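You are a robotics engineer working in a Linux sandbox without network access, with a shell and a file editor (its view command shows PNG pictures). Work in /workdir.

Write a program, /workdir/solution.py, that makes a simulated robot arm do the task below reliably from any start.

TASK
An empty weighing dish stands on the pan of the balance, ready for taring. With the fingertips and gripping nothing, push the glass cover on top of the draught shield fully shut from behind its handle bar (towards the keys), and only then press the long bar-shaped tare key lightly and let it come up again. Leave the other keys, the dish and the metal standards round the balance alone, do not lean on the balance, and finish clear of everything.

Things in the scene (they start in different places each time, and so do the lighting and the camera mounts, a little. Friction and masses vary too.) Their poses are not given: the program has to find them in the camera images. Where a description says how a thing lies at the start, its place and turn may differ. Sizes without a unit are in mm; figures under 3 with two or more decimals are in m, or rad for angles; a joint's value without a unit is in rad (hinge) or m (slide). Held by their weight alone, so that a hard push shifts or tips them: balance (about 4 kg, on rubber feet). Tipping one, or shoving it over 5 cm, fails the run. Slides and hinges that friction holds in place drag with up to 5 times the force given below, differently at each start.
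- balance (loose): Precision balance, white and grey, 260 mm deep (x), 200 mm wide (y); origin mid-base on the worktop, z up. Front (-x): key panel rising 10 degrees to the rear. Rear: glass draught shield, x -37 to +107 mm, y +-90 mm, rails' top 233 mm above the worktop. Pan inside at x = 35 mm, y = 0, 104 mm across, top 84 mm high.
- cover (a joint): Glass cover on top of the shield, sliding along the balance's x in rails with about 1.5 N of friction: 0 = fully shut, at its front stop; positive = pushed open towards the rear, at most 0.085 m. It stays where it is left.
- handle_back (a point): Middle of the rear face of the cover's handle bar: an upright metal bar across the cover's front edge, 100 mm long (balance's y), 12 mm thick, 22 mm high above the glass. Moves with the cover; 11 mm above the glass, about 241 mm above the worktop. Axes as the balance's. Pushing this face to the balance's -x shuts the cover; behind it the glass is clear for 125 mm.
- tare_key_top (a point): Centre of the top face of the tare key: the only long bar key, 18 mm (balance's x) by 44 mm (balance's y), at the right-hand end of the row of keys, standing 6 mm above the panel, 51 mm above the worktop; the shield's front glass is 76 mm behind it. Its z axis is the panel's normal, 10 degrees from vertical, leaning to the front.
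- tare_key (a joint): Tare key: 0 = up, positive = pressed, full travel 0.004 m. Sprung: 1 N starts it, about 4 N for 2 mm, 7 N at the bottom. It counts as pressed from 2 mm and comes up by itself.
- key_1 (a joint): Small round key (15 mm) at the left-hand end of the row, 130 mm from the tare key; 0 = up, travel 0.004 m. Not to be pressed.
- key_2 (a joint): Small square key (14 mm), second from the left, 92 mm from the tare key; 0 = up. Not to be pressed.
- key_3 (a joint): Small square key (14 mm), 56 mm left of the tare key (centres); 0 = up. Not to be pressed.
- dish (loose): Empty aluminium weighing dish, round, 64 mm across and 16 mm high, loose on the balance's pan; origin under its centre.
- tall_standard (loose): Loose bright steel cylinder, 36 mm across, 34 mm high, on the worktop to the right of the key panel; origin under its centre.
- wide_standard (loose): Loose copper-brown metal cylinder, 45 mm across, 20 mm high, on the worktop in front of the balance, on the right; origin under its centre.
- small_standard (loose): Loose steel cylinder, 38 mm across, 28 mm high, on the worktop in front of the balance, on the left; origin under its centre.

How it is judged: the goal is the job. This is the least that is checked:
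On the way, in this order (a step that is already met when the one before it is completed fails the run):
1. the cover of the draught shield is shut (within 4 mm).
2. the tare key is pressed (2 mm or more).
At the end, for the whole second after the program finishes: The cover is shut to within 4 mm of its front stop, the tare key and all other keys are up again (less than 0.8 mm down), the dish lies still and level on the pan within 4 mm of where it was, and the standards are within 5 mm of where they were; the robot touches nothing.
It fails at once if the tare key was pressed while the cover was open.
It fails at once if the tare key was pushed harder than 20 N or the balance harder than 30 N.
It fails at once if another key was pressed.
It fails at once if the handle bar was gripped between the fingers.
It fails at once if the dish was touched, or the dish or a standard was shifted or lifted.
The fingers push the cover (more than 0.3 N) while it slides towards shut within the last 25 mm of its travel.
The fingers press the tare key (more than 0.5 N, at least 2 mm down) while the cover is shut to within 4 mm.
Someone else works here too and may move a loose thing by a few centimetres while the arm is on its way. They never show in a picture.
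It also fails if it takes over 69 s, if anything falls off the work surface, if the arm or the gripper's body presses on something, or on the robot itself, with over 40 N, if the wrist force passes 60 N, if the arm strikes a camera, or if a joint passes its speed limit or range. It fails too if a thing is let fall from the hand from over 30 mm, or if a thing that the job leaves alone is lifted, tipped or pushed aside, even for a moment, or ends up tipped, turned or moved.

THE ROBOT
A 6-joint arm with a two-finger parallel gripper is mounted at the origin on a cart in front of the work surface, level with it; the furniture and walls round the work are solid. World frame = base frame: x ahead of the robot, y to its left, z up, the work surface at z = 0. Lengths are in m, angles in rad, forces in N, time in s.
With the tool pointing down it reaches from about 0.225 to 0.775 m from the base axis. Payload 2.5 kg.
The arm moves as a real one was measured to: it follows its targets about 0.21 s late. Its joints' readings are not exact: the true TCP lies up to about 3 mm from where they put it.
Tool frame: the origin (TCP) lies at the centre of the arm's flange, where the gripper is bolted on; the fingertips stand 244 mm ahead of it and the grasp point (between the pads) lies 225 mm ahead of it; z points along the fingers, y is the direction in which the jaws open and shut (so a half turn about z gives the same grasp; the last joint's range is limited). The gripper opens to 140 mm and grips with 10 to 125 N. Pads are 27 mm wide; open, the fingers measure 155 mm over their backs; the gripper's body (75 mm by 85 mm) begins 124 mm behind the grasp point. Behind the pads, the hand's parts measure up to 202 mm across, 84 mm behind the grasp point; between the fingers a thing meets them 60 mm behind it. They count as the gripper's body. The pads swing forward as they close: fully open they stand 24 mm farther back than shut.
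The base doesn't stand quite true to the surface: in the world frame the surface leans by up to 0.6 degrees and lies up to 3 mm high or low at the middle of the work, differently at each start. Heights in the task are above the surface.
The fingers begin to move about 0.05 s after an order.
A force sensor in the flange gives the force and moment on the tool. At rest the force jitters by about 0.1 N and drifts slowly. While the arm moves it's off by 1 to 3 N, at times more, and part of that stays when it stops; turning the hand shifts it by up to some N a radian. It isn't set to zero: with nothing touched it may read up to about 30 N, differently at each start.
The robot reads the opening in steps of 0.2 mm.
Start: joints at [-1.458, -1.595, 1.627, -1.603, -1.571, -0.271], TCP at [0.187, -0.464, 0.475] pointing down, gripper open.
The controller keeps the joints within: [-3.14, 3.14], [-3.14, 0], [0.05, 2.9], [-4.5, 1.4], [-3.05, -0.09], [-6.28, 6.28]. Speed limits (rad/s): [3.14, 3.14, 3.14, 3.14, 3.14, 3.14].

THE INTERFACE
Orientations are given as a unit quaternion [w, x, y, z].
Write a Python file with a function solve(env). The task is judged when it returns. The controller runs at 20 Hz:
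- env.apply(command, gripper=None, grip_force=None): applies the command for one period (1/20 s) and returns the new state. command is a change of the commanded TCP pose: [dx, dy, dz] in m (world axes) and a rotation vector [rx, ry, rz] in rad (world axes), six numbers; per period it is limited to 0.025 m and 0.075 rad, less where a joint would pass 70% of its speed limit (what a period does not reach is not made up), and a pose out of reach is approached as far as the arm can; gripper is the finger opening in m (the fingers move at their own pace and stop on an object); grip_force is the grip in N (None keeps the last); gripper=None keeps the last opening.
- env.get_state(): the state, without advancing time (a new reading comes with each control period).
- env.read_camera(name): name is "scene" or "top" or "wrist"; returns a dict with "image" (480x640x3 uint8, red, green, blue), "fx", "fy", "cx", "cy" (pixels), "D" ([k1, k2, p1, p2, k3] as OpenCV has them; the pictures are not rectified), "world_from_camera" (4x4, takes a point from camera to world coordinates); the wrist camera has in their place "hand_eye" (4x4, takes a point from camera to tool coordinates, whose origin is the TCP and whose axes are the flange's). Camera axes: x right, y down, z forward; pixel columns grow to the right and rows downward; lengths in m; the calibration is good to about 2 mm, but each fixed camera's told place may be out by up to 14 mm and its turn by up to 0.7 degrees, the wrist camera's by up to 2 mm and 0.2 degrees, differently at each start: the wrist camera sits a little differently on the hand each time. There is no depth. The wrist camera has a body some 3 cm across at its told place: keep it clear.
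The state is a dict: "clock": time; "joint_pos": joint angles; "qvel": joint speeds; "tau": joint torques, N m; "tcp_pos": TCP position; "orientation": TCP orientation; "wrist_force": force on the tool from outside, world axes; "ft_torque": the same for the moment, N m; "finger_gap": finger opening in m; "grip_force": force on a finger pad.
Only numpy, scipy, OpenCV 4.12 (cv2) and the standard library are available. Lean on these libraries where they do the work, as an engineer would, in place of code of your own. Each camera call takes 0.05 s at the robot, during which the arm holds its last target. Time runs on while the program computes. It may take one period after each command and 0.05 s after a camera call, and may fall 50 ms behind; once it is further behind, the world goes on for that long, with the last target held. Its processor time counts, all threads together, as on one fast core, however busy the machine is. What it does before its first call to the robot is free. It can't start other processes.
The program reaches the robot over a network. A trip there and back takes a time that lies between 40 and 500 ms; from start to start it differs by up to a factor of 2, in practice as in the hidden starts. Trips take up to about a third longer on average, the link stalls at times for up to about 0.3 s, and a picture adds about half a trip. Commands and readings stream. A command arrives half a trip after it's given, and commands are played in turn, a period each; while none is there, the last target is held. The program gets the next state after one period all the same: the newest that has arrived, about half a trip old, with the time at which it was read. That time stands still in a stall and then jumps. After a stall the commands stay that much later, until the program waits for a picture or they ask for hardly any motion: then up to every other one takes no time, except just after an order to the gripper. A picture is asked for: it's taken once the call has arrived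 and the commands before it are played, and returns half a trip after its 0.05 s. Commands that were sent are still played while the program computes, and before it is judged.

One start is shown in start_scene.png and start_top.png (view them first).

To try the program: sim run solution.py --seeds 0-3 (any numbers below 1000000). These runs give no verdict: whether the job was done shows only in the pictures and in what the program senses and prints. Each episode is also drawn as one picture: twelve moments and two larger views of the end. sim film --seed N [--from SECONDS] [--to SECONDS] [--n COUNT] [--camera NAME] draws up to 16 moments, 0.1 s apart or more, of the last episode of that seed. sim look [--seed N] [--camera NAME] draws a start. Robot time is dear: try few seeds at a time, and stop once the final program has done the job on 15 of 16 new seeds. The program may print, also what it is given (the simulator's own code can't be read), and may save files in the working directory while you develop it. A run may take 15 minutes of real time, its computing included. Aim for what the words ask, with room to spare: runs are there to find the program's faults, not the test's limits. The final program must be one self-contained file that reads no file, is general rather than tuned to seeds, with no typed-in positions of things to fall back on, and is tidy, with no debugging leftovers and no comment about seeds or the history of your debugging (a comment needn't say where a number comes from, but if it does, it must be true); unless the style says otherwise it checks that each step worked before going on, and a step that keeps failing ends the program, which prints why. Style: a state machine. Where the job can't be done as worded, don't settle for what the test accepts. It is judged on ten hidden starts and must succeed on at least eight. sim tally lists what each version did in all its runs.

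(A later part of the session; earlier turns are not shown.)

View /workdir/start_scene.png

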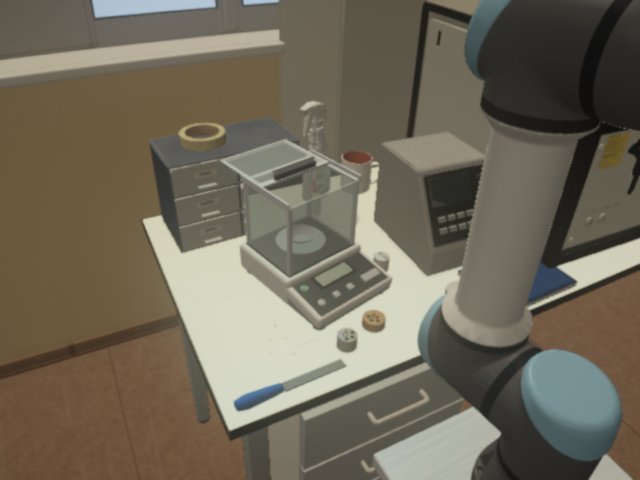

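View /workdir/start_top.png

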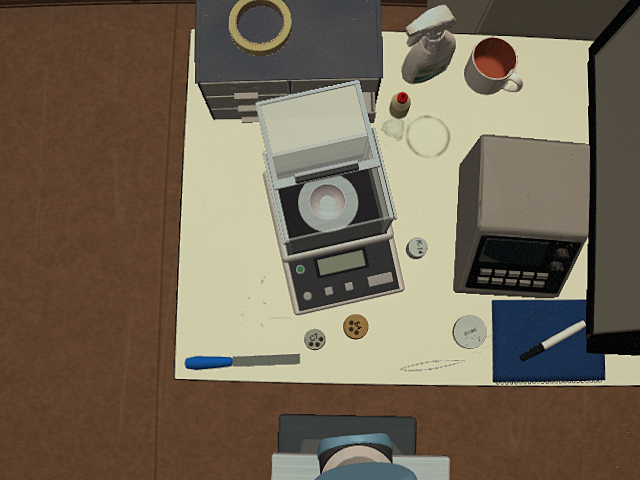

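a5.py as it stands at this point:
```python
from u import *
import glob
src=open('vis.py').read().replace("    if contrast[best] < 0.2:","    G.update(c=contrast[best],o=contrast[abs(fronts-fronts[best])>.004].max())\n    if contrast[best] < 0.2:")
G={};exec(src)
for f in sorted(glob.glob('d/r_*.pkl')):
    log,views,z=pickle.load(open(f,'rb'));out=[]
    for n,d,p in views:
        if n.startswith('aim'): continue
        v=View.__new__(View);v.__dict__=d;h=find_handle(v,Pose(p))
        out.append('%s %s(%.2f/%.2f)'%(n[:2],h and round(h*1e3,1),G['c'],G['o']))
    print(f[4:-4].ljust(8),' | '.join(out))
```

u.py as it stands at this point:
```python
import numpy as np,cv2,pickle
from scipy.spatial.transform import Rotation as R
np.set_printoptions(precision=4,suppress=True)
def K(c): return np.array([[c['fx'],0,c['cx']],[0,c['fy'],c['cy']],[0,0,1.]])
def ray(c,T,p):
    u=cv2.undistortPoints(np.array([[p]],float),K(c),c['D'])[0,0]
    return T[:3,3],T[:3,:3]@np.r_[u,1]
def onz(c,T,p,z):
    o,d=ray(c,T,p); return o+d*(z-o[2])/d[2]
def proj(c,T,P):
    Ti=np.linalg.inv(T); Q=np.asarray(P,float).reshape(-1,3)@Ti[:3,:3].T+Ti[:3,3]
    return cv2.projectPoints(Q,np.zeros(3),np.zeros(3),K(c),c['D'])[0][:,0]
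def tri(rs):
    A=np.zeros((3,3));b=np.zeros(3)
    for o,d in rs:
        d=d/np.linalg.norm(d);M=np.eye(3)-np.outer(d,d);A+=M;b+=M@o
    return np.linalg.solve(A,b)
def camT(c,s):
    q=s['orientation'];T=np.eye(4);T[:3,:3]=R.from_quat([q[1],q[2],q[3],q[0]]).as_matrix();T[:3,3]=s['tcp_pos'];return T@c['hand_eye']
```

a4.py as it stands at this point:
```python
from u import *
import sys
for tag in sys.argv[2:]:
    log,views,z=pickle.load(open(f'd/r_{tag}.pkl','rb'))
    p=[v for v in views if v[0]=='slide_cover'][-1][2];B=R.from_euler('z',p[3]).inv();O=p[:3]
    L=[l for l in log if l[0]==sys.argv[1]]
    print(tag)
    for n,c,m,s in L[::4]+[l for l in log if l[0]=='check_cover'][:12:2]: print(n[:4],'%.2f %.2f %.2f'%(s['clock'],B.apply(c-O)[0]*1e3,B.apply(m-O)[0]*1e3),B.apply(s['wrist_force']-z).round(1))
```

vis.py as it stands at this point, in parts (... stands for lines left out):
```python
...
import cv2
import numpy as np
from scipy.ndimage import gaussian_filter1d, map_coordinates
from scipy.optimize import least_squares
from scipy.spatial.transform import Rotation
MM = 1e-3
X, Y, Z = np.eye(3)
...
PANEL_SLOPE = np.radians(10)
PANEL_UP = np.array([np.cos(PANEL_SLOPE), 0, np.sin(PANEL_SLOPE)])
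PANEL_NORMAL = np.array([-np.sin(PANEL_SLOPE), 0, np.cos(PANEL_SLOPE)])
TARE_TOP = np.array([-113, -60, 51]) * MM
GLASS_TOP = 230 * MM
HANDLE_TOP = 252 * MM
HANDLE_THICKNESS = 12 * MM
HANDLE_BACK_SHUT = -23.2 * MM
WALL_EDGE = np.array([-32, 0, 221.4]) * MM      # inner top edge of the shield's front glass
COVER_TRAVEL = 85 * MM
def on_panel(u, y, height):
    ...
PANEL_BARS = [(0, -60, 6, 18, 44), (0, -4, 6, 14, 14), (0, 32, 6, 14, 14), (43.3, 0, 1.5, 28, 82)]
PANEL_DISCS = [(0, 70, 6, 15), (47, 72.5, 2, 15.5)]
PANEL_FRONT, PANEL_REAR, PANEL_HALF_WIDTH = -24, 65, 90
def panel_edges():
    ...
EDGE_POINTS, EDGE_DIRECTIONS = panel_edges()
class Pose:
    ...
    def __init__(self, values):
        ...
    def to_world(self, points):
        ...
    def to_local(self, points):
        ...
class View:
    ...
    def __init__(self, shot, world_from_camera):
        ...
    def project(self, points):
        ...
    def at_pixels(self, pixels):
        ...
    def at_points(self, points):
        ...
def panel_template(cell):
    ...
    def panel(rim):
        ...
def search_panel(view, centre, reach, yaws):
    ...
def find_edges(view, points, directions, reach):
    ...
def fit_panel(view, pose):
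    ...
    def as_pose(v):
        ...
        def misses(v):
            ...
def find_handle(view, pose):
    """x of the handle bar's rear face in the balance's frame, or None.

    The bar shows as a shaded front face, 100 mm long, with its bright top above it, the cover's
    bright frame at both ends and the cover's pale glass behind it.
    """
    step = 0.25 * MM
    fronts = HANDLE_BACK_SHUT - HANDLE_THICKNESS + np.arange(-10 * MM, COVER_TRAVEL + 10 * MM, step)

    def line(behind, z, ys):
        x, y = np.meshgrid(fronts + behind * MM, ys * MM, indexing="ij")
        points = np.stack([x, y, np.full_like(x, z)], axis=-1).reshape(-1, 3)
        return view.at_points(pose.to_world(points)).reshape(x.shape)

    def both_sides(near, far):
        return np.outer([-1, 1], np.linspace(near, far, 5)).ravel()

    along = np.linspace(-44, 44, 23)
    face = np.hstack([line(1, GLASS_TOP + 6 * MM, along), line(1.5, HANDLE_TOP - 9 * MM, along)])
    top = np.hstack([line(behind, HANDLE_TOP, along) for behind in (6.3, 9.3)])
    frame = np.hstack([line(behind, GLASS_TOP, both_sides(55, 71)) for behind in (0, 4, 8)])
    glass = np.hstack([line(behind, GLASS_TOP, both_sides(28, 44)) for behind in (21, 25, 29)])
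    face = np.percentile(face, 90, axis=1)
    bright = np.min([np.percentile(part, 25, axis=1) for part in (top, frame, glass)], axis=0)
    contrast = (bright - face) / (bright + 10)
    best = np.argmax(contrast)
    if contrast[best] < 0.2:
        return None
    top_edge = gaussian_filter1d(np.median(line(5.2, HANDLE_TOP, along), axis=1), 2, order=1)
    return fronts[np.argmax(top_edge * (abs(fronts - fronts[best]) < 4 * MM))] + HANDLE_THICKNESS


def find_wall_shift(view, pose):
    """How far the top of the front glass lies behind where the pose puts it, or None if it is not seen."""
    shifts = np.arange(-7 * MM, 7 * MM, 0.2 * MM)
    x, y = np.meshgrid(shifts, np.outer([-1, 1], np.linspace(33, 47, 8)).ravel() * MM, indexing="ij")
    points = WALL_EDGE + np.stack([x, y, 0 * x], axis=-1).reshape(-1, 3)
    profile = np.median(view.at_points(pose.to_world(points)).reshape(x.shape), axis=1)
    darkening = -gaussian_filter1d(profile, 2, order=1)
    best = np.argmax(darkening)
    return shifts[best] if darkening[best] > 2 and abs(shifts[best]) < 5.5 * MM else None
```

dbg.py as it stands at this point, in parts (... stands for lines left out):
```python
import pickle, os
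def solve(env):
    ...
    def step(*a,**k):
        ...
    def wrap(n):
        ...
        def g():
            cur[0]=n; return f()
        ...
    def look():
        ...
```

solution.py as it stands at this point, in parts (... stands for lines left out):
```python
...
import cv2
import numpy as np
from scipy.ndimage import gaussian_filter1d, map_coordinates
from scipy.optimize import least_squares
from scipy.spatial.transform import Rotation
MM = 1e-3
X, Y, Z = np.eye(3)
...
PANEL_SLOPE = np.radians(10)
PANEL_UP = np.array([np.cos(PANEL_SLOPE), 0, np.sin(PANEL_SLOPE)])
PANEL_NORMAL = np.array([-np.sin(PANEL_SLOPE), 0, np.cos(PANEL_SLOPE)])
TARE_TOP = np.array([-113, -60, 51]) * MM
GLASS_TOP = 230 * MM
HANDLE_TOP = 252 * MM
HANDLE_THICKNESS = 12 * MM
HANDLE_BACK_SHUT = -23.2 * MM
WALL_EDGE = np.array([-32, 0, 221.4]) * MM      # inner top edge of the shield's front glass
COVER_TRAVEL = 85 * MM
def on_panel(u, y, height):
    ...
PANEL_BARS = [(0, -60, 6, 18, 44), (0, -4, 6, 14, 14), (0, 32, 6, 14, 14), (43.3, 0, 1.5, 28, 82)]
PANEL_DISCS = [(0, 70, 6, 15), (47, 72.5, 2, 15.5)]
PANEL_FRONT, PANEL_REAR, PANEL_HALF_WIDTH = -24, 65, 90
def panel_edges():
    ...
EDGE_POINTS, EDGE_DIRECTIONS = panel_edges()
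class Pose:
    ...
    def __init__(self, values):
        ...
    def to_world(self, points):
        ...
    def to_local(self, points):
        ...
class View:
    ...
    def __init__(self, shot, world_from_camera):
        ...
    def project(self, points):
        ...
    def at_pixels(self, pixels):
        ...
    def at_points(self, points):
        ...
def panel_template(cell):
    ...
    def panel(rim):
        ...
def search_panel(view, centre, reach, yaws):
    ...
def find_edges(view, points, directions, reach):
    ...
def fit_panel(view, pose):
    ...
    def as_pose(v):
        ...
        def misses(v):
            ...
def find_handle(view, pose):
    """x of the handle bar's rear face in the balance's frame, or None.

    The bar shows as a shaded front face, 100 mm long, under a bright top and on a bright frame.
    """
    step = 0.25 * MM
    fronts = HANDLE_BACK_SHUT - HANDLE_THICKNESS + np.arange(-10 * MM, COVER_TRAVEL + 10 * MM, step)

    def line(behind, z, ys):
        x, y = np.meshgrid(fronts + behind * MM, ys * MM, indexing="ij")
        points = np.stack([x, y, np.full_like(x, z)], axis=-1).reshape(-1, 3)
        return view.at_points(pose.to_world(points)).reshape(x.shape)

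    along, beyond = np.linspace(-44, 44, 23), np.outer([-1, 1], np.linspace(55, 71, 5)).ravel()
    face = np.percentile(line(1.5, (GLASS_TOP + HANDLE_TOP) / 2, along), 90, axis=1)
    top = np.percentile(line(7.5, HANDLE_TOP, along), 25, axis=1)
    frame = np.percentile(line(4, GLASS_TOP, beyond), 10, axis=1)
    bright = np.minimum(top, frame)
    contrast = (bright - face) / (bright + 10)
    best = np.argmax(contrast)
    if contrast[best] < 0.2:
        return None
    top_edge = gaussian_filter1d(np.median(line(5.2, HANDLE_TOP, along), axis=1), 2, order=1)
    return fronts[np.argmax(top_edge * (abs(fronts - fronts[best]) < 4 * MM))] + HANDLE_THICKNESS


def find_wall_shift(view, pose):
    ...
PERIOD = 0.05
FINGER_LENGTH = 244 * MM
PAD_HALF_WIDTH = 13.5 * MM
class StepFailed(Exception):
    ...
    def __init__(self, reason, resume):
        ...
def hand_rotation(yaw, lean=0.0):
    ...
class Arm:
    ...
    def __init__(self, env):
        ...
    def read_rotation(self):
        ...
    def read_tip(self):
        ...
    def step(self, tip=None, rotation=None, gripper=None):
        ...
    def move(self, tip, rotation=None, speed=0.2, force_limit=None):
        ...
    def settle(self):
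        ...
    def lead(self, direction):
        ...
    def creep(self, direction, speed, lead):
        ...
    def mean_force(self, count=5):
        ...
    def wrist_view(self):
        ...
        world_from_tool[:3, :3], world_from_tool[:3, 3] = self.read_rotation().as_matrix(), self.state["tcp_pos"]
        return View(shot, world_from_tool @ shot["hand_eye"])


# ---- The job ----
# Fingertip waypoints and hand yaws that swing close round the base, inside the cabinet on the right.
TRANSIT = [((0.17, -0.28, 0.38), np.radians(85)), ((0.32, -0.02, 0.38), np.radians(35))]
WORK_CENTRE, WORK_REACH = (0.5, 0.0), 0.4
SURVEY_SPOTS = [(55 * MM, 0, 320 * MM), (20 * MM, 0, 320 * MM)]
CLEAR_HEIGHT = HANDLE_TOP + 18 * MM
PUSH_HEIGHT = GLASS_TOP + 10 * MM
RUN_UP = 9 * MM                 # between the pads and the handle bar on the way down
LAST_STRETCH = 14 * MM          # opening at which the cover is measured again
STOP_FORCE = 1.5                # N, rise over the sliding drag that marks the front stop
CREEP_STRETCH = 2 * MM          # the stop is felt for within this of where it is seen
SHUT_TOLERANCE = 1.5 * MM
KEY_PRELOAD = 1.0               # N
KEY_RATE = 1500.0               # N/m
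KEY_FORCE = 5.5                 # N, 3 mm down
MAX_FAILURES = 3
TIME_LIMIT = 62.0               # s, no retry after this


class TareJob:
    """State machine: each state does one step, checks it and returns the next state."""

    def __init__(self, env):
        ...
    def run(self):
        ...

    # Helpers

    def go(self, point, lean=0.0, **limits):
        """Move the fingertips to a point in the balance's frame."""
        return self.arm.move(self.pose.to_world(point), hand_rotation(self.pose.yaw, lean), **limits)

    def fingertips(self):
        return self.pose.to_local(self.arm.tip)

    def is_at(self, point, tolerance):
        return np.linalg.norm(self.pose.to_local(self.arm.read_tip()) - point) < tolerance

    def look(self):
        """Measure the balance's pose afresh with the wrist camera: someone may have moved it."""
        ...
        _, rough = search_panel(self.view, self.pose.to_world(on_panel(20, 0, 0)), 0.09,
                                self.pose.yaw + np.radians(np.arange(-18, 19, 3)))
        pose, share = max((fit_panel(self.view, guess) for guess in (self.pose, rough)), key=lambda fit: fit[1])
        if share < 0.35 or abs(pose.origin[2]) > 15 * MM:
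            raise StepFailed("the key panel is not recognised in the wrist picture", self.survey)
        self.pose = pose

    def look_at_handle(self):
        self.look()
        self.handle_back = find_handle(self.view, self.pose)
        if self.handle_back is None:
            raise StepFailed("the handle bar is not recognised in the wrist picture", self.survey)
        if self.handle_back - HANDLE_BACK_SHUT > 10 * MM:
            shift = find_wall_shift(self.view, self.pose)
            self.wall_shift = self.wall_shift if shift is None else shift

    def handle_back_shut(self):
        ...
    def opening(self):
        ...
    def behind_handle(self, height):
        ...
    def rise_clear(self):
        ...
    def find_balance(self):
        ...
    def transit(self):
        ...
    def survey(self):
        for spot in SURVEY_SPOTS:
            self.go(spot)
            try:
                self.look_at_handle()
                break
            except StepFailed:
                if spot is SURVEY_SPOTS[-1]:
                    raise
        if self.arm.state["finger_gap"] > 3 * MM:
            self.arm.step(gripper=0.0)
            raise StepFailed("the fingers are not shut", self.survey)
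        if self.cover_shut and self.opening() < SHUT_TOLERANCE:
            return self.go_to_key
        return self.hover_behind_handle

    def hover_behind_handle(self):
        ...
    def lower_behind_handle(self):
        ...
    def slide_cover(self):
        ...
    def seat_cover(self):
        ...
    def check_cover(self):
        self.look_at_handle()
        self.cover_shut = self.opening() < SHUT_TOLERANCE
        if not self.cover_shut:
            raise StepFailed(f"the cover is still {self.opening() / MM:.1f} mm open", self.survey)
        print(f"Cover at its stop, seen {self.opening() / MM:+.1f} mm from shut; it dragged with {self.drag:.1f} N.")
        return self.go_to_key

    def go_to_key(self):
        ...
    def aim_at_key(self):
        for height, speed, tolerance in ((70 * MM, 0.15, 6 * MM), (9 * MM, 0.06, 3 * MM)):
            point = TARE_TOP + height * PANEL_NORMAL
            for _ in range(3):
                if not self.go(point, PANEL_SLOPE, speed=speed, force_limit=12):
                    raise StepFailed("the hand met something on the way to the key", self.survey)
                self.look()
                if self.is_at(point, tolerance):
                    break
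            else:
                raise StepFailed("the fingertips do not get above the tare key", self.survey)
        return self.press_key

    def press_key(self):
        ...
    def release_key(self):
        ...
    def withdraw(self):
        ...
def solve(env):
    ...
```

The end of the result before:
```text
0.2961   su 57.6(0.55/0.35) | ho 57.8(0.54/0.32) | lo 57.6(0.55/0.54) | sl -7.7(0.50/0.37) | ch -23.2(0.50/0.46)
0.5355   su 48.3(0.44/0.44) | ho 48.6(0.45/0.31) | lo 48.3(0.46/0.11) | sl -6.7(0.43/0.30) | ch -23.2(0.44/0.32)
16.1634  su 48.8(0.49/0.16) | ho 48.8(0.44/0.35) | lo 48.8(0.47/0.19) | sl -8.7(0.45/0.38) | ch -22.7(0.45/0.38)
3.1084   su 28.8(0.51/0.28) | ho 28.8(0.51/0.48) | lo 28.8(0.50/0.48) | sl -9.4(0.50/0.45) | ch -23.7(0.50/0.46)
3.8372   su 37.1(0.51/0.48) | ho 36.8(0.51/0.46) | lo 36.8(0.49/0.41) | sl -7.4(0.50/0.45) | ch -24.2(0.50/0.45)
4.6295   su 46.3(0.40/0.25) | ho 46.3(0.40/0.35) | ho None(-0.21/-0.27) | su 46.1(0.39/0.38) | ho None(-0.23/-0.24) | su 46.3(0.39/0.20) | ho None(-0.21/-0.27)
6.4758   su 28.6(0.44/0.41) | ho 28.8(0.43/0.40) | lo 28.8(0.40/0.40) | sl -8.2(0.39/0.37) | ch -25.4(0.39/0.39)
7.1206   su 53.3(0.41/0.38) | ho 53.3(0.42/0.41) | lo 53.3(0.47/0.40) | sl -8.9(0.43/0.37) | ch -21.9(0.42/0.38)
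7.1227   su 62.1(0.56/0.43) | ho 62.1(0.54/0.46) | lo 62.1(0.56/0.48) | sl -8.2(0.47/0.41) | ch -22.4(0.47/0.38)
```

```bash
cd /workdir; python3 - <<'E'
s=open('vis.py').read()
s=s.replace("line(1.5, HANDLE_TOP - 9 * MM, along)])","line(3, HANDLE_TOP - 1 * MM, along)])")
s=s.replace("for behind in (6.3, 9.3)])","for behind in (7, 9)])")
open('vis.py','w').write(s)
E
python3 a5.py
```

```text
0.2961   su 57.6(0.54/0.06) | ho 57.8(0.54/-0.07) | lo 57.6(0.57/-0.02) | sl -7.7(0.50/0.00) | ch -23.2(0.51/-0.04)
0.5355   su 48.3(0.46/0.07) | ho 48.6(0.47/0.11) | lo 48.3(0.48/-0.03) | sl -6.7(0.46/-0.11) | ch -23.2(0.46/-0.11)
16.1634  su 48.8(0.42/0.08) | ho 48.8(0.43/0.06) | lo 48.8(0.43/-0.02) | sl -8.7(0.43/-0.05) | ch -22.7(0.45/-0.06)
3.1084   su 28.8(0.51/0.01) | ho 28.8(0.52/0.02) | lo 28.8(0.52/0.04) | sl -9.4(0.50/-0.02) | ch -23.7(0.50/-0.05)
3.8372   su 37.1(0.50/0.00) | ho 36.8(0.49/0.01) | lo 36.8(0.46/0.02) | sl -7.4(0.48/-0.06) | ch -24.2(0.48/0.01)
4.6295   su 46.3(0.40/0.04) | ho 46.3(0.41/0.08) | ho None(-0.22/-0.28) | su 46.1(0.40/0.04) | ho None(-0.24/-0.30) | su 46.3(0.40/0.03) | ho None(-0.26/-0.27)
6.4758   su 28.6(0.46/-0.00) | ho 28.6(0.47/0.05) | lo 28.6(0.47/-0.02) | sl -8.2(0.42/-0.09) | ch -25.4(0.44/-0.19)
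7.1206   su 53.3(0.41/0.01) | ho 53.3(0.42/0.02) | lo 53.3(0.47/-0.01) | sl -8.9(0.41/0.08) | ch -21.9(0.41/0.02)
7.1227   su 62.1(0.52/0.01) | ho 62.1(0.55/0.05) | lo 62.1(0.56/-0.04) | sl -8.2(0.47/0.04) | ch -22.4(0.47/-0.13)
```

```bash
cd /workdir; cat > a6.py <<'E'
from u import *
from vis import *
import glob,collections
rng=np.random.default_rng(0);st=collections.defaultdict(list)
for f in sorted(glob.glob('d/r_*.pkl')):
    log,views,z=pickle.load(open(f,'rb'))
    for k,(n,d,p) in enumerate(views):
        v=View.__new__(View);v.__dict__=d
        for t in range(3):
            a=rng.uniform(0,6.3);r=rng.uniform(.005,.05);q=Pose(p+[r*np.cos(a),r*np.sin(a),0,rng.uniform(-.17,.17),0,0])
            _,ro=search_panel(v,q.to_world(on_panel(20,0,0)),.09,q.yaw+np.radians(np.arange(-18,19,3)))
            fits=[fit_panel(v,g) for g in (q,ro)]
            e=[np.linalg.norm(x[0].to_world(TARE_TOP)-Pose(p).to_world(TARE_TOP))*1e3 for x in fits]
            b=int(fits[1][1]>fits[0][1]); st[n+str(k==len(views)-1)].append((e[b],fits[b][1],max([0]+[x[1] for x,ee in zip(fits,e) if ee>4])))
for n,a in st.items(): a=np.array(a);print(n,len(a),'maxerr %.1f minshare %.2f worst false share %.2f'%(a[:,0].max(),a[:,1].min(),a[:,2].max()))
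E
python3 a6.py
cat vis.py ctl.py job.py > solution.py
python3 - <<'E'
d=open('dbg.py').read()
d=d.replace("cur[0]=n; return f()","""cur[0]=n; first=n not in seen; seen.add(n)
            if first and n in ('transit','aim_at_key'): job.pose=Pose(job.pose.values+[-.02,.028,0,.1,0,0])
            r=f()
            if first and n in ('slide_cover','release_key'): raise StepFailed('injected',job.survey)
            return r""").replace("cur=['']","cur=['']; seen=set()")
open('inj.py','w').write(open('solution.py').read()+d)
E
sim run inj.py --seeds 10
```

```text
surveyFalse 33 maxerr 0.0 minshare 0.97 worst false share 0.35
hover_behind_handleFalse 33 maxerr 0.0 minshare 0.82 worst false share 0.45
lower_behind_handleFalse 24 maxerr 0.0 minshare 0.71 worst false share 0.48
slide_coverFalse 24 maxerr 0.0 minshare 0.95 worst false share 0.00
check_coverFalse 24 maxerr 0.0 minshare 0.90 worst false share 0.00
aim_at_keyFalse 24 maxerr 0.0 minshare 0.60 worst false share 0.00
aim_at_keyTrue 24 maxerr 0.1 minshare 0.44 worst false share 0.00
hover_behind_handleTrue 3 maxerr 0.0 minshare 0.96 worst false share 0.35
seed 10: ran (63.23 s, 2.62 s of it while the program computed)
  peaks (forces smoothed over 0.04 s; joint_speed as a share of its limit): {'wrist_N': 6.65, 'joint_speed': 0.63}
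  printed:
      5.9 survey     sh 0.99 d [ 25.1 -34.1  -2.8] h None w 0.8 tip [ 24.3  34.6 322.9] (array([570.5,  40.4,  -2.8]), -10)
      7.5 survey     sh 0.99 d [-0.2 -0.   0.1] h None w 0.8 tip [ 20.2   0.  319.9] (array([570.2,  40.4,  -2.7]), -10)
    survey: the handle bar is not recognised in the wrist picture
      9.1 survey     sh 0.99 d [-0.2 -0.2  0.1] h 46.1 w 1.0 tip [ 55.1   0.3 319.9] (array([570. ,  40.2,  -2.6]), -10)
     10.9 hover_behi sh 0.98 d [-0.2 -0.1  0.5] h 46.1 w 1.2 tip [ 68.7   0.1 269.6] 
     12.9 lower_behi sh 0.98 d [-0.1  0.1 -0.1] h 46.1 w 0.8 tip [ 68.6  -0.  240.1] 
     17.3 slide_cove sh 0.99 d [0.2 0.2 0.4] h -7.4 w 0.8 tip [  4.4  -0.1 240. ] 
    slide_cover: injected
     19.6 survey     sh 0.99 d [ 0.1 -0.1 -0.7] h -7.2 w -3.6 tip [ 54.9   0.1 320.7] (array([570.1,  40.3,  -2.6]), -10)
     21.4 hover_behi sh 0.98 d [ 0.1  0.2 -0. ] h -7.2 w 0.8 tip [ 15.2  -0.2 270. ] 
     23.5 lower_behi sh 0.97 d [-0.  -0.1  0.4] h -7.2 w 0.6 tip [ 15.3   0.1 239.7] 
     31.9 check_cove sh 0.92 d [0.2 0.  0.1] h -22.2 w -0.4 tip [ -6.2  -0.  239.9] 
    Cover at its stop, seen +0.2 mm from shut; it dragged with 2.9 N.
     35.7 aim_at_key sh 0.59 d [ 20.5 -27.7   2.1] h None w None tip [-143.3  -48.7  117.9] 
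     37.2 aim_at_key sh 0.73 d [-0.2 -0.4  0. ] h None w None tip [-125.   -59.6  119.9] 
     39.3 aim_at_key sh 0.46 d [-0.2  0.3  0. ] h None w None tip [-114.4  -60.    59.9] 
    Tare key pressed 3.3 mm with 6.1 N.
    release_key: injected
     48.6 survey     sh 0.98 d [-0.3 -0.5 -2.6] h -32.4 w -3.4 tip [ 55.2   0.6 322.7] (array([570. ,  40.2,  -2.6]), -10)
     52.0 aim_at_key sh 0.70 d [0.6 0.4 2.6] h None w None tip [-125.6  -60.7  117.3] 
     54.1 aim_at_key sh 0.45 d [-0.2  0.2 -0. ] h None w None tip [-114.5  -59.9   59.9] 
    Tare key pressed 3.2 mm with 5.9 N.
    Done: cover shut, tare key pressed and released, arm clear.
    tag 4.6295
seed 10 drawn, picture: /workdir/pics/film_13_10.png
1 run
```

```bash
cd /workdir; python3 - <<'E'
def rep(s,a,b):
    assert s.count(a)==1,a
    return s.replace(a,b)
s=open('vis.py').read()
s=rep(s,"np.arange(-10 * MM, COVER_TRAVEL + 10 * MM, step)","np.arange(-6 * MM, COVER_TRAVEL + 8 * MM, step)")
open('vis.py','w').write(s)
s=open('job.py').read()
s=rep(s,"SURVEY_SPOTS = [(55 * MM, 0, 320 * MM), (20 * MM, 0, 320 * MM)]","# Fingertip places, in the balance's frame, from which the camera sees the panel and the bar's front face.\nSURVEY_OPEN, SURVEY_SHUT = np.array([[55, 0, 320], [10, 0, 320]]) * MM")
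a=s.index("        for spot in SURVEY_SPOTS");b=s.index('        if self.arm.state["finger_gap"]')
s=s[:a]+'''        for spot in (SURVEY_OPEN, SURVEY_SHUT) if self.pad_offset is None else (SURVEY_SHUT,):
            self.go_and_look(spot, tolerance=20 * MM)
            self.handle_back = find_handle(self.view, self.pose)
            if self.handle_back is not None:
                break
        else:
            raise StepFailed("the handle bar is not recognised in the wrist picture", self.survey)
'''+s[b:]
s=rep(s,'''    def look_at_handle(self):''','''    def go_and_look(self, point, tolerance, lean=0.0, **limits):
        """Go to a point in the balance's frame, and again until a fresh picture agrees."""
        for _ in range(3):
            if not self.go(point, lean, **limits):
                raise StepFailed("the hand met something on its way", self.survey)
            self.look()
            if self.is_at(point, tolerance):
                return
        raise StepFailed("the fingertips do not get to their place over the balance", self.survey)

    def look_at_handle(self):''')
a=s.index("        for height, speed, tolerance in");b=s.index("        return self.press_key")
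s=s[:a]+'''        self.go_and_look(TARE_TOP + 70 * MM * PANEL_NORMAL, 6 * MM, PANEL_SLOPE, speed=0.15, force_limit=12)
        self.go_and_look(TARE_TOP + 9 * MM * PANEL_NORMAL, 3 * MM, PANEL_SLOPE, speed=0.06, force_limit=12)
'''+s[b:]
s=rep(s,"self.cover_shut and self.opening() <","self.cover_shut and abs(self.opening()) <")
s=rep(s,"self.cover_shut = self.opening() <","self.cover_shut = abs(self.opening()) <")
s=rep(s,'f"the cover is still {self.opening() / MM:.1f} mm open"','f"the cover is seen {self.opening() / MM:+.1f} mm from shut"')
s=rep(s,'''    def fingertips(self):
''','''    def fingertips(self):
        """The fingertips' target in the balance's frame."""
''')
s=rep(s,"WORK_CENTRE, WORK_REACH = (0.5, 0.0), 0.4","WORK_CENTRE, WORK_REACH = (0.5, 0.0), 0.4       # the part of the worktop that is searched")
s=rep(s,"TIME_LIMIT = 62.0","TIME_LIMIT = 55.0")
open('job.py','w').write(s)
E
cat vis.py ctl.py job.py > solution.py; python3 -m pyflakes solution.py 2>/dev/null; sim run solution.py --seeds 100-107
```

```text
seed 100: ran (39.6 s, 1.25 s of it while the program computed)
  peaks (forces smoothed over 0.04 s; joint_speed as a share of its limit): {'wrist_N': 6.14, 'joint_speed': 0.63}
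  printed:
    Cover at its stop, seen +0.6 mm from shut; it dragged with 2.5 N.
    Tare key pressed 3.1 mm with 5.8 N.
    Done: cover shut, tare key pressed and released, arm clear.
seed 101: ran (37.63 s, 1.26 s of it while the program computed)
  peaks (forces smoothed over 0.04 s; joint_speed as a share of its limit): {'wrist_N': 7.72, 'joint_speed': 0.63}
  printed:
    Cover at its stop, seen -0.4 mm from shut; it dragged with 4.1 N.
    Tare key pressed 3.0 mm with 5.7 N.
    Done: cover shut, tare key pressed and released, arm clear.
seed 102: ran (38.38 s, 1.18 s of it while the program computed)
  peaks (forces smoothed over 0.04 s; joint_speed as a share of its limit): {'wrist_N': 8.67, 'joint_speed': 0.63}
  printed:
    Cover at its stop, seen +0.4 mm from shut; it dragged with 5.7 N.
    Tare key pressed 3.1 mm with 5.9 N.
    Done: cover shut, tare key pressed and released, arm clear.
seed 103: ran (37.51 s, 1.21 s of it while the program computed)
  peaks (forces smoothed over 0.04 s; joint_speed as a share of its limit): {'wrist_N': 9.62, 'joint_speed': 0.63}
  printed:
    Cover at its stop, seen +0.1 mm from shut; it dragged with 5.4 N.
    Tare key pressed 3.3 mm with 6.0 N.
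    Done: cover shut, tare key pressed and released, arm clear.
seed 104: ran (34.57 s, 1.23 s of it while the program computed)
  peaks (forces smoothed over 0.04 s; joint_speed as a share of its limit): {'wrist_N': 6.08, 'joint_speed': 0.63}
  printed:
    Cover at its stop, seen +0.6 mm from shut; it dragged with 3.4 N.
    Tare key pressed 2.8 mm with 5.9 N.
    Done: cover shut, tare key pressed and released, arm clear.
seed 105: ran (36.94 s, 1.07 s of it while the program computed)
  peaks (forces smoothed over 0.04 s; joint_speed as a share of its limit): {'wrist_N': 6.53, 'joint_speed': 0.63}
  printed:
    Cover at its stop, seen +0.3 mm from shut; it dragged with 2.7 N.
    Tare key pressed 3.1 mm with 5.9 N.
    Done: cover shut, tare key pressed and released, arm clear.
seed 106: ran (55.85 s, 1.83 s of it while the program computed)
  peaks (forces smoothed over 0.04 s; joint_speed as a share of its limit): {'wrist_N': 5.42, 'joint_speed': 0.63}
  printed:
    check_cover: the cover is seen -2.6 mm from shut
    check_cover: the cover is seen -2.6 mm from shut
    check_cover: the cover is seen -2.6 mm from shut
    Giving up in check_cover: the cover is seen -2.6 mm from shut
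seed 107: ran (37.31 s, 1.29 s of it while the program computed)
  peaks (forces smoothed over 0.04 s; joint_speed as a share of its limit): {'wrist_N': 6.21, 'joint_speed': 0.63}
  printed:
    Cover at its stop, seen +0.3 mm from shut; it dragged with 3.3 N.
    Tare key pressed 2.9 mm with 6.0 N.
    Done: cover shut, tare key pressed and released, arm clear.
seed 100 drawn, picture: /workdir/pics/film_21_100.png
seed 101 drawn, picture: /workdir/pics/film_21_101.png
seed 102 drawn, picture: /workdir/pics/film_21_102.png
seed 103 drawn, picture: /workdir/pics/film_21_103.png
seed 104 drawn, picture: /workdir/pics/film_21_104.png
seed 105 drawn, picture: /workdir/pics/film_21_105.png
seed 106 drawn, picture: /workdir/pics/film_21_106.png
seed 107 drawn, picture: /workdir/pics/film_21_107.png
8 run
```

```bash
cd /workdir; cat solution.py dbg.py > dev.py; sim run dev.py --seeds 106 | tee o.txt; T=$(awk '/tag/{print $2}' o.txt); python3 -c "
from u import *
log,views,z=pickle.load(open('d/r_$T.pkl','rb'))
cv2.imwrite('m.png',np.vstack([cv2.resize(views[k][1]['grey'].astype(np.uint8)[150:290,180:500],None,fx=5,fy=5,interpolation=cv2.INTER_CUBIC) for k in (3,4)]))"; python3 a4.py seat_cover $T | head -45
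```

View /workdir/m.png

```text
seed 106: ran (55.85 s, 1.83 s of it while the program computed)
  peaks (forces smoothed over 0.04 s; joint_speed as a share of its limit): {'wrist_N': 5.42, 'joint_speed': 0.63}
  printed:
      6.0 survey     sh 0.99 d [ 3.3 13.6 -2.6] h 57.3 w -1.2 tip [ 53.7 -15.4 322.7] (array([576.2,  72.6,  -2.6]), -8)
      7.6 hover_behi sh 0.97 d [-0.2 -0.2  0.2] h 57.8 w -1.4 tip [ 79.9   0.2 269.8] 
      9.6 lower_behi sh 0.76 d [-0.2  0.1  0.3] h 57.8 w -1.2 tip [ 80.5  -0.2 239.7] 
     14.5 slide_cove sh 0.98 d [0.5 0.  0.1] h -11.9 w -1.4 tip [  4.   -0.1 239.8] 
     24.7 check_cove sh 0.94 d [ 0.2 -0.   0.2] h -27.2 w -2.6 tip [ -7.2  -0.  239.8] 
    check_cover: the cover is seen -2.6 mm from shut
     27.0 survey     sh 0.95 d [-0.2 -0.1 -0.8] h -25.4 w -3.4 tip [ 10.2   0.2 320.8] (array([576.3,  72.4,  -2.6]), -9)
     28.7 hover_behi sh 0.97 d [0.1 0.1 0.7] h -26.4 w -2.8 tip [ -3.1  -0.1 269.4] 
     30.6 lower_behi sh 0.99 d [0.  0.2 0. ] h -26.9 w -2.6 tip [ -4.   -0.2 240. ] 
     39.7 check_cove sh 0.93 d [ 0.1 -0.2  0.3] h -27.2 w -2.8 tip [ -7.2   0.1 239.7] 
    check_cover: the cover is seen -2.6 mm from shut
     41.9 survey     sh 0.95 d [-0.2 -0.1 -0.9] h -25.4 w -3.4 tip [ 10.2   0.1 320.9] (array([576.3,  72.4,  -2.5]), -9)
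     43.5 hover_behi sh 0.97 d [0.  0.1 0.6] h -26.4 w -3.0 tip [ -3.   -0.1 269.3] 
     45.4 lower_behi sh 0.93 d [ 0.1  0.2 -0.1] h -26.9 w -2.8 tip [ -4.   -0.2 240.1] 
     53.7 check_cove sh 0.92 d [ 0.1 -0.2  0.3] h -27.2 w -2.8 tip [ -7.2   0.1 239.7] 
    check_cover: the cover is seen -2.6 mm from shut
    Giving up in check_cover: the cover is seen -2.6 mm from shut
    tag 1.3673
seed 106 drawn, picture: /workdir/pics/film_22_106.png
1 run
1.3673
seat 14.61 3.77 3.92 [ 2.2  0.3 -2.4]
seat 14.82 2.87 3.96 [ 2.3  0.2 -2.5]
seat 15.02 0.96 3.55 [ 2.5  0.3 -2.8]
seat 15.22 -1.51 2.19 [ 2.7  0.4 -2.6]
seat 15.42 -3.99 0.24 [ 2.   0.3 -2.4]
seat 15.62 -5.90 -2.27 [ 3.  -0.4 -2.9]
seat 15.82 -6.80 -4.48 [ 2.3 -0.  -2.9]
seat 16.03 -6.84 -6.05 [ 2.6  0.  -2.5]
seat 16.21 -6.84 -6.56 [ 2.7 -0.1 -2.5]
seat 16.40 -6.84 -6.68 [ 2.9 -0.1 -2.5]
seat 16.62 -6.84 -6.71 [ 3.  -0.1 -2.3]
seat 16.82 -7.04 -6.71 [ 2.8 -0.3 -2.6]
seat 17.01 -7.21 -6.75 [ 2.7 -0.2 -2.5]
seat 17.23 -7.35 -6.97 [ 2.8 -0.1 -2.5]
seat 17.43 -7.50 -7.10 [ 2.7  0.  -2.6]
seat 17.62 -7.64 -7.27 [ 2.8 -0.2 -2.5]
seat 17.82 -7.78 -7.39 [ 2.6  0.1 -2.3]
seat 18.01 -7.94 -7.54 [ 2.5  0.  -2.4]
seat 18.23 -8.09 -7.71 [ 2.6  0.1 -2.5]
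seat 18.43 -8.24 -7.84 [ 2.3  0.3 -2.6]
seat 18.62 -8.40 -8.00 [ 2.5  0.  -2.3]
seat 18.82 -8.55 -8.13 [ 2.3 -0.2 -2.3]
seat 19.02 -8.71 -8.30 [ 2.5 -0.3 -2.4]
seat 19.10 -8.79 -8.36 [ 2.7 -0.1 -2.2]
seat 19.43 -8.89 -8.55 [ 2.6  0.2 -2.4]
seat 19.62 -9.07 -8.65 [ 2.6 -0.2 -2.5]
seat 19.82 -9.19 -8.85 [ 2.7 -0.5 -2.2]
seat 20.02 -9.36 -8.96 [ 2.5  0.2 -2.5]
seat 20.23 -9.51 -9.15 [ 2.5 -0.2 -2.7]
seat 20.43 -9.67 -9.29 [ 2.6 -0.2 -2.6]
seat 20.62 -9.82 -9.44 [ 2.5 -0.1 -2.8]
seat 20.81 -9.98 -9.59 [ 2.6 -0.2 -2.6]
seat 21.02 -10.14 -9.73 [ 2.5  0.2 -2.9]
seat 21.23 -10.27 -9.89 [ 2.8  0.1 -2.5]
seat 21.43 -10.44 -10.07 [ 2.9 -0.2 -2.6]
seat 21.62 -10.60 -10.20 [ 2.6 -0.1 -2.8]
seat 21.82 -10.73 -10.33 [ 2.6  0.4 -2.6]
seat 22.02 -10.88 -10.50 [ 2.2  0.1 -2.6]
seat 22.23 -11.06 -10.67 [ 2.4  0.2 -2.7]
seat 22.43 -11.18 -10.81 [ 2.8 -0.1 -2.7]
seat 22.62 -11.35 -10.97 [ 2.4  0.1 -3. ]
seat 22.82 -11.49 -11.12 [ 2.7  0.  -2.6]
seat 23.02 -11.65 -11.27 [ 2.5 -0.  -2.7]
seat 23.22 -11.80 -11.42 [ 2.3 -0.2 -2.8]
```

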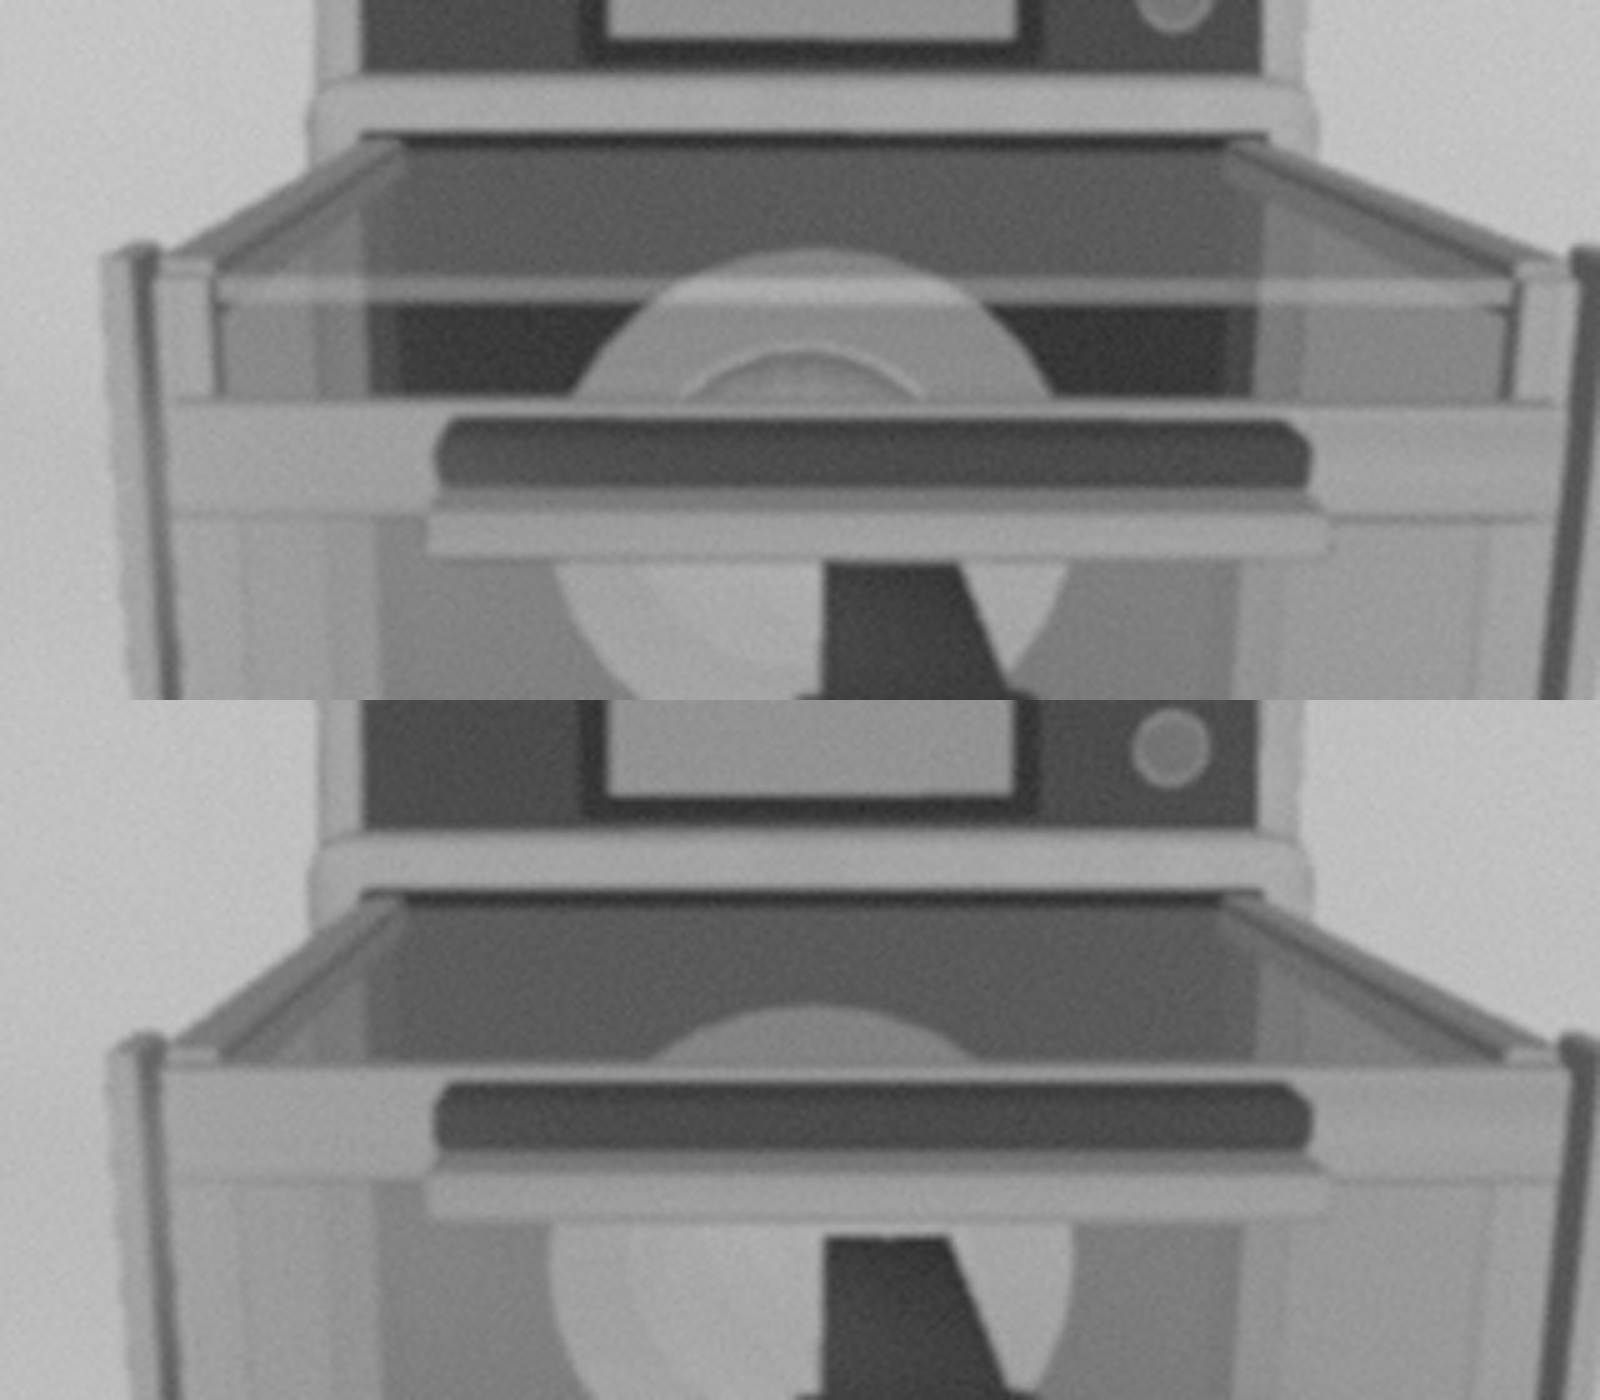

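```bash
cd /workdir; python3 - <<'E'
s=open('vis.py').read()
a=s.index("    top_edge = gauss");b=s.index("def find_wall_shift")
s=s[:a]+'''    # The bar's foot gives its place: the shading of its rounded top moves with the light.
    foot = -gaussian_filter1d(np.median(line(0, GLASS_TOP, along), axis=1), 2, order=1)
    return fronts[np.argmax(foot * (abs(fronts - fronts[best]) < 5 * MM))] + HANDLE_THICKNESS


'''+s[b:]
open('vis.py','w').write(s)
s=open('a5.py').read()
s=s.replace("    print(f[4","        if n[:2]=='sl': w=find_wall_shift(v,Pose(p))\n        if n[:2]=='ch': out.append('SHUT %.1f'%((h-w)*1e3))\n    print(f[4")
open('a5.py','w').write(s)
E
python3 a5.py
for s in $(seq 300 329); do sim look --seed $s --camera scene; done | awk '{print $2}' > l.txt
python3 -c "
import cv2,numpy as np
I=[cv2.resize(cv2.imread(f.strip())[90:350,190:450],None,fx=1.25,fy=1.25) for f in open('l.txt')]
cv2.imwrite('m.png',np.vstack([np.hstack(I[i:i+6]) for i in range(0,30,6)]))"
```

View /workdir/m.png

```text
0.2961   su 57.8(0.54/0.06) | ho 57.8(0.54/-0.08) | lo 57.6(0.57/-0.02) | sl -7.7(0.50/0.00) | ch -22.9(0.51/-0.04) | SHUT -22.7
0.5355   su 48.6(0.46/0.07) | ho 48.3(0.47/0.11) | lo 48.3(0.48/-0.03) | sl -6.7(0.46/-0.11) | ch -23.2(0.46/-0.11) | SHUT -23.2
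1.3673   su 60.1(0.42/0.06) | ho 59.8(0.47/0.04) | lo 59.8(0.46/0.02) | sl -8.9(0.36/-0.07) | ch -24.7(0.36/-0.17) | SHUT -23.3 | su -24.2(0.37/-0.18) | ho -24.4(0.36/-0.18) | lo -24.4(0.37/-0.10) | ch -24.7(0.36/-0.09) | SHUT -23.3 | su -24.4(0.38/-0.17) | ho -24.4(0.36/-0.18) | lo -24.4(0.37/-0.11) | ch -24.7(0.36/-0.13) | SHUT -23.3
16.1634  su 49.1(0.42/0.08) | ho 48.8(0.43/0.06) | lo 48.8(0.43/-0.02) | sl -8.7(0.43/-0.05) | ch -22.7(0.45/-0.06) | SHUT -23.1
3.1084   su 28.8(0.51/0.01) | ho 28.8(0.52/0.02) | lo 28.8(0.52/0.04) | sl -9.2(0.50/-0.02) | ch -23.4(0.50/-0.05) | SHUT -22.8
3.8372   su 37.1(0.50/0.00) | ho 36.8(0.49/0.01) | lo 36.8(0.46/0.02) | sl -7.2(0.48/-0.06) | ch -23.9(0.48/0.01) | SHUT -22.9
4.6295   su None(-0.81/-1.04) | su None(-0.09/-0.89) | su 46.1(0.40/0.04) | ho 45.8(0.42/0.08) | lo 45.8(0.43/0.05) | sl -7.4(0.39/-0.01) | su -7.7(0.40/0.37) | ho -7.4(0.41/-0.26) | lo -7.4(0.42/-0.24) | ch -22.4(0.42/-0.24) | SHUT -23.2 | su -22.9(0.41/0.05)
6.4758   su 28.6(0.46/-0.00) | ho 28.6(0.47/0.05) | lo 28.6(0.47/-0.02) | sl -8.2(0.42/-0.09) | ch -25.2(0.44/-0.19) | SHUT -23.0
7.1206   su 53.3(0.41/0.01) | ho 53.1(0.42/0.02) | lo 53.1(0.47/-0.01) | sl -8.9(0.41/0.08) | ch -22.2(0.41/0.02) | SHUT -23.0
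7.1227   su 62.6(0.52/0.01) | ho 62.1(0.55/-0.02) | lo 62.1(0.56/-0.05) | sl -8.2(0.47/0.04) | ch -22.4(0.47/-0.13) | SHUT -22.6
```

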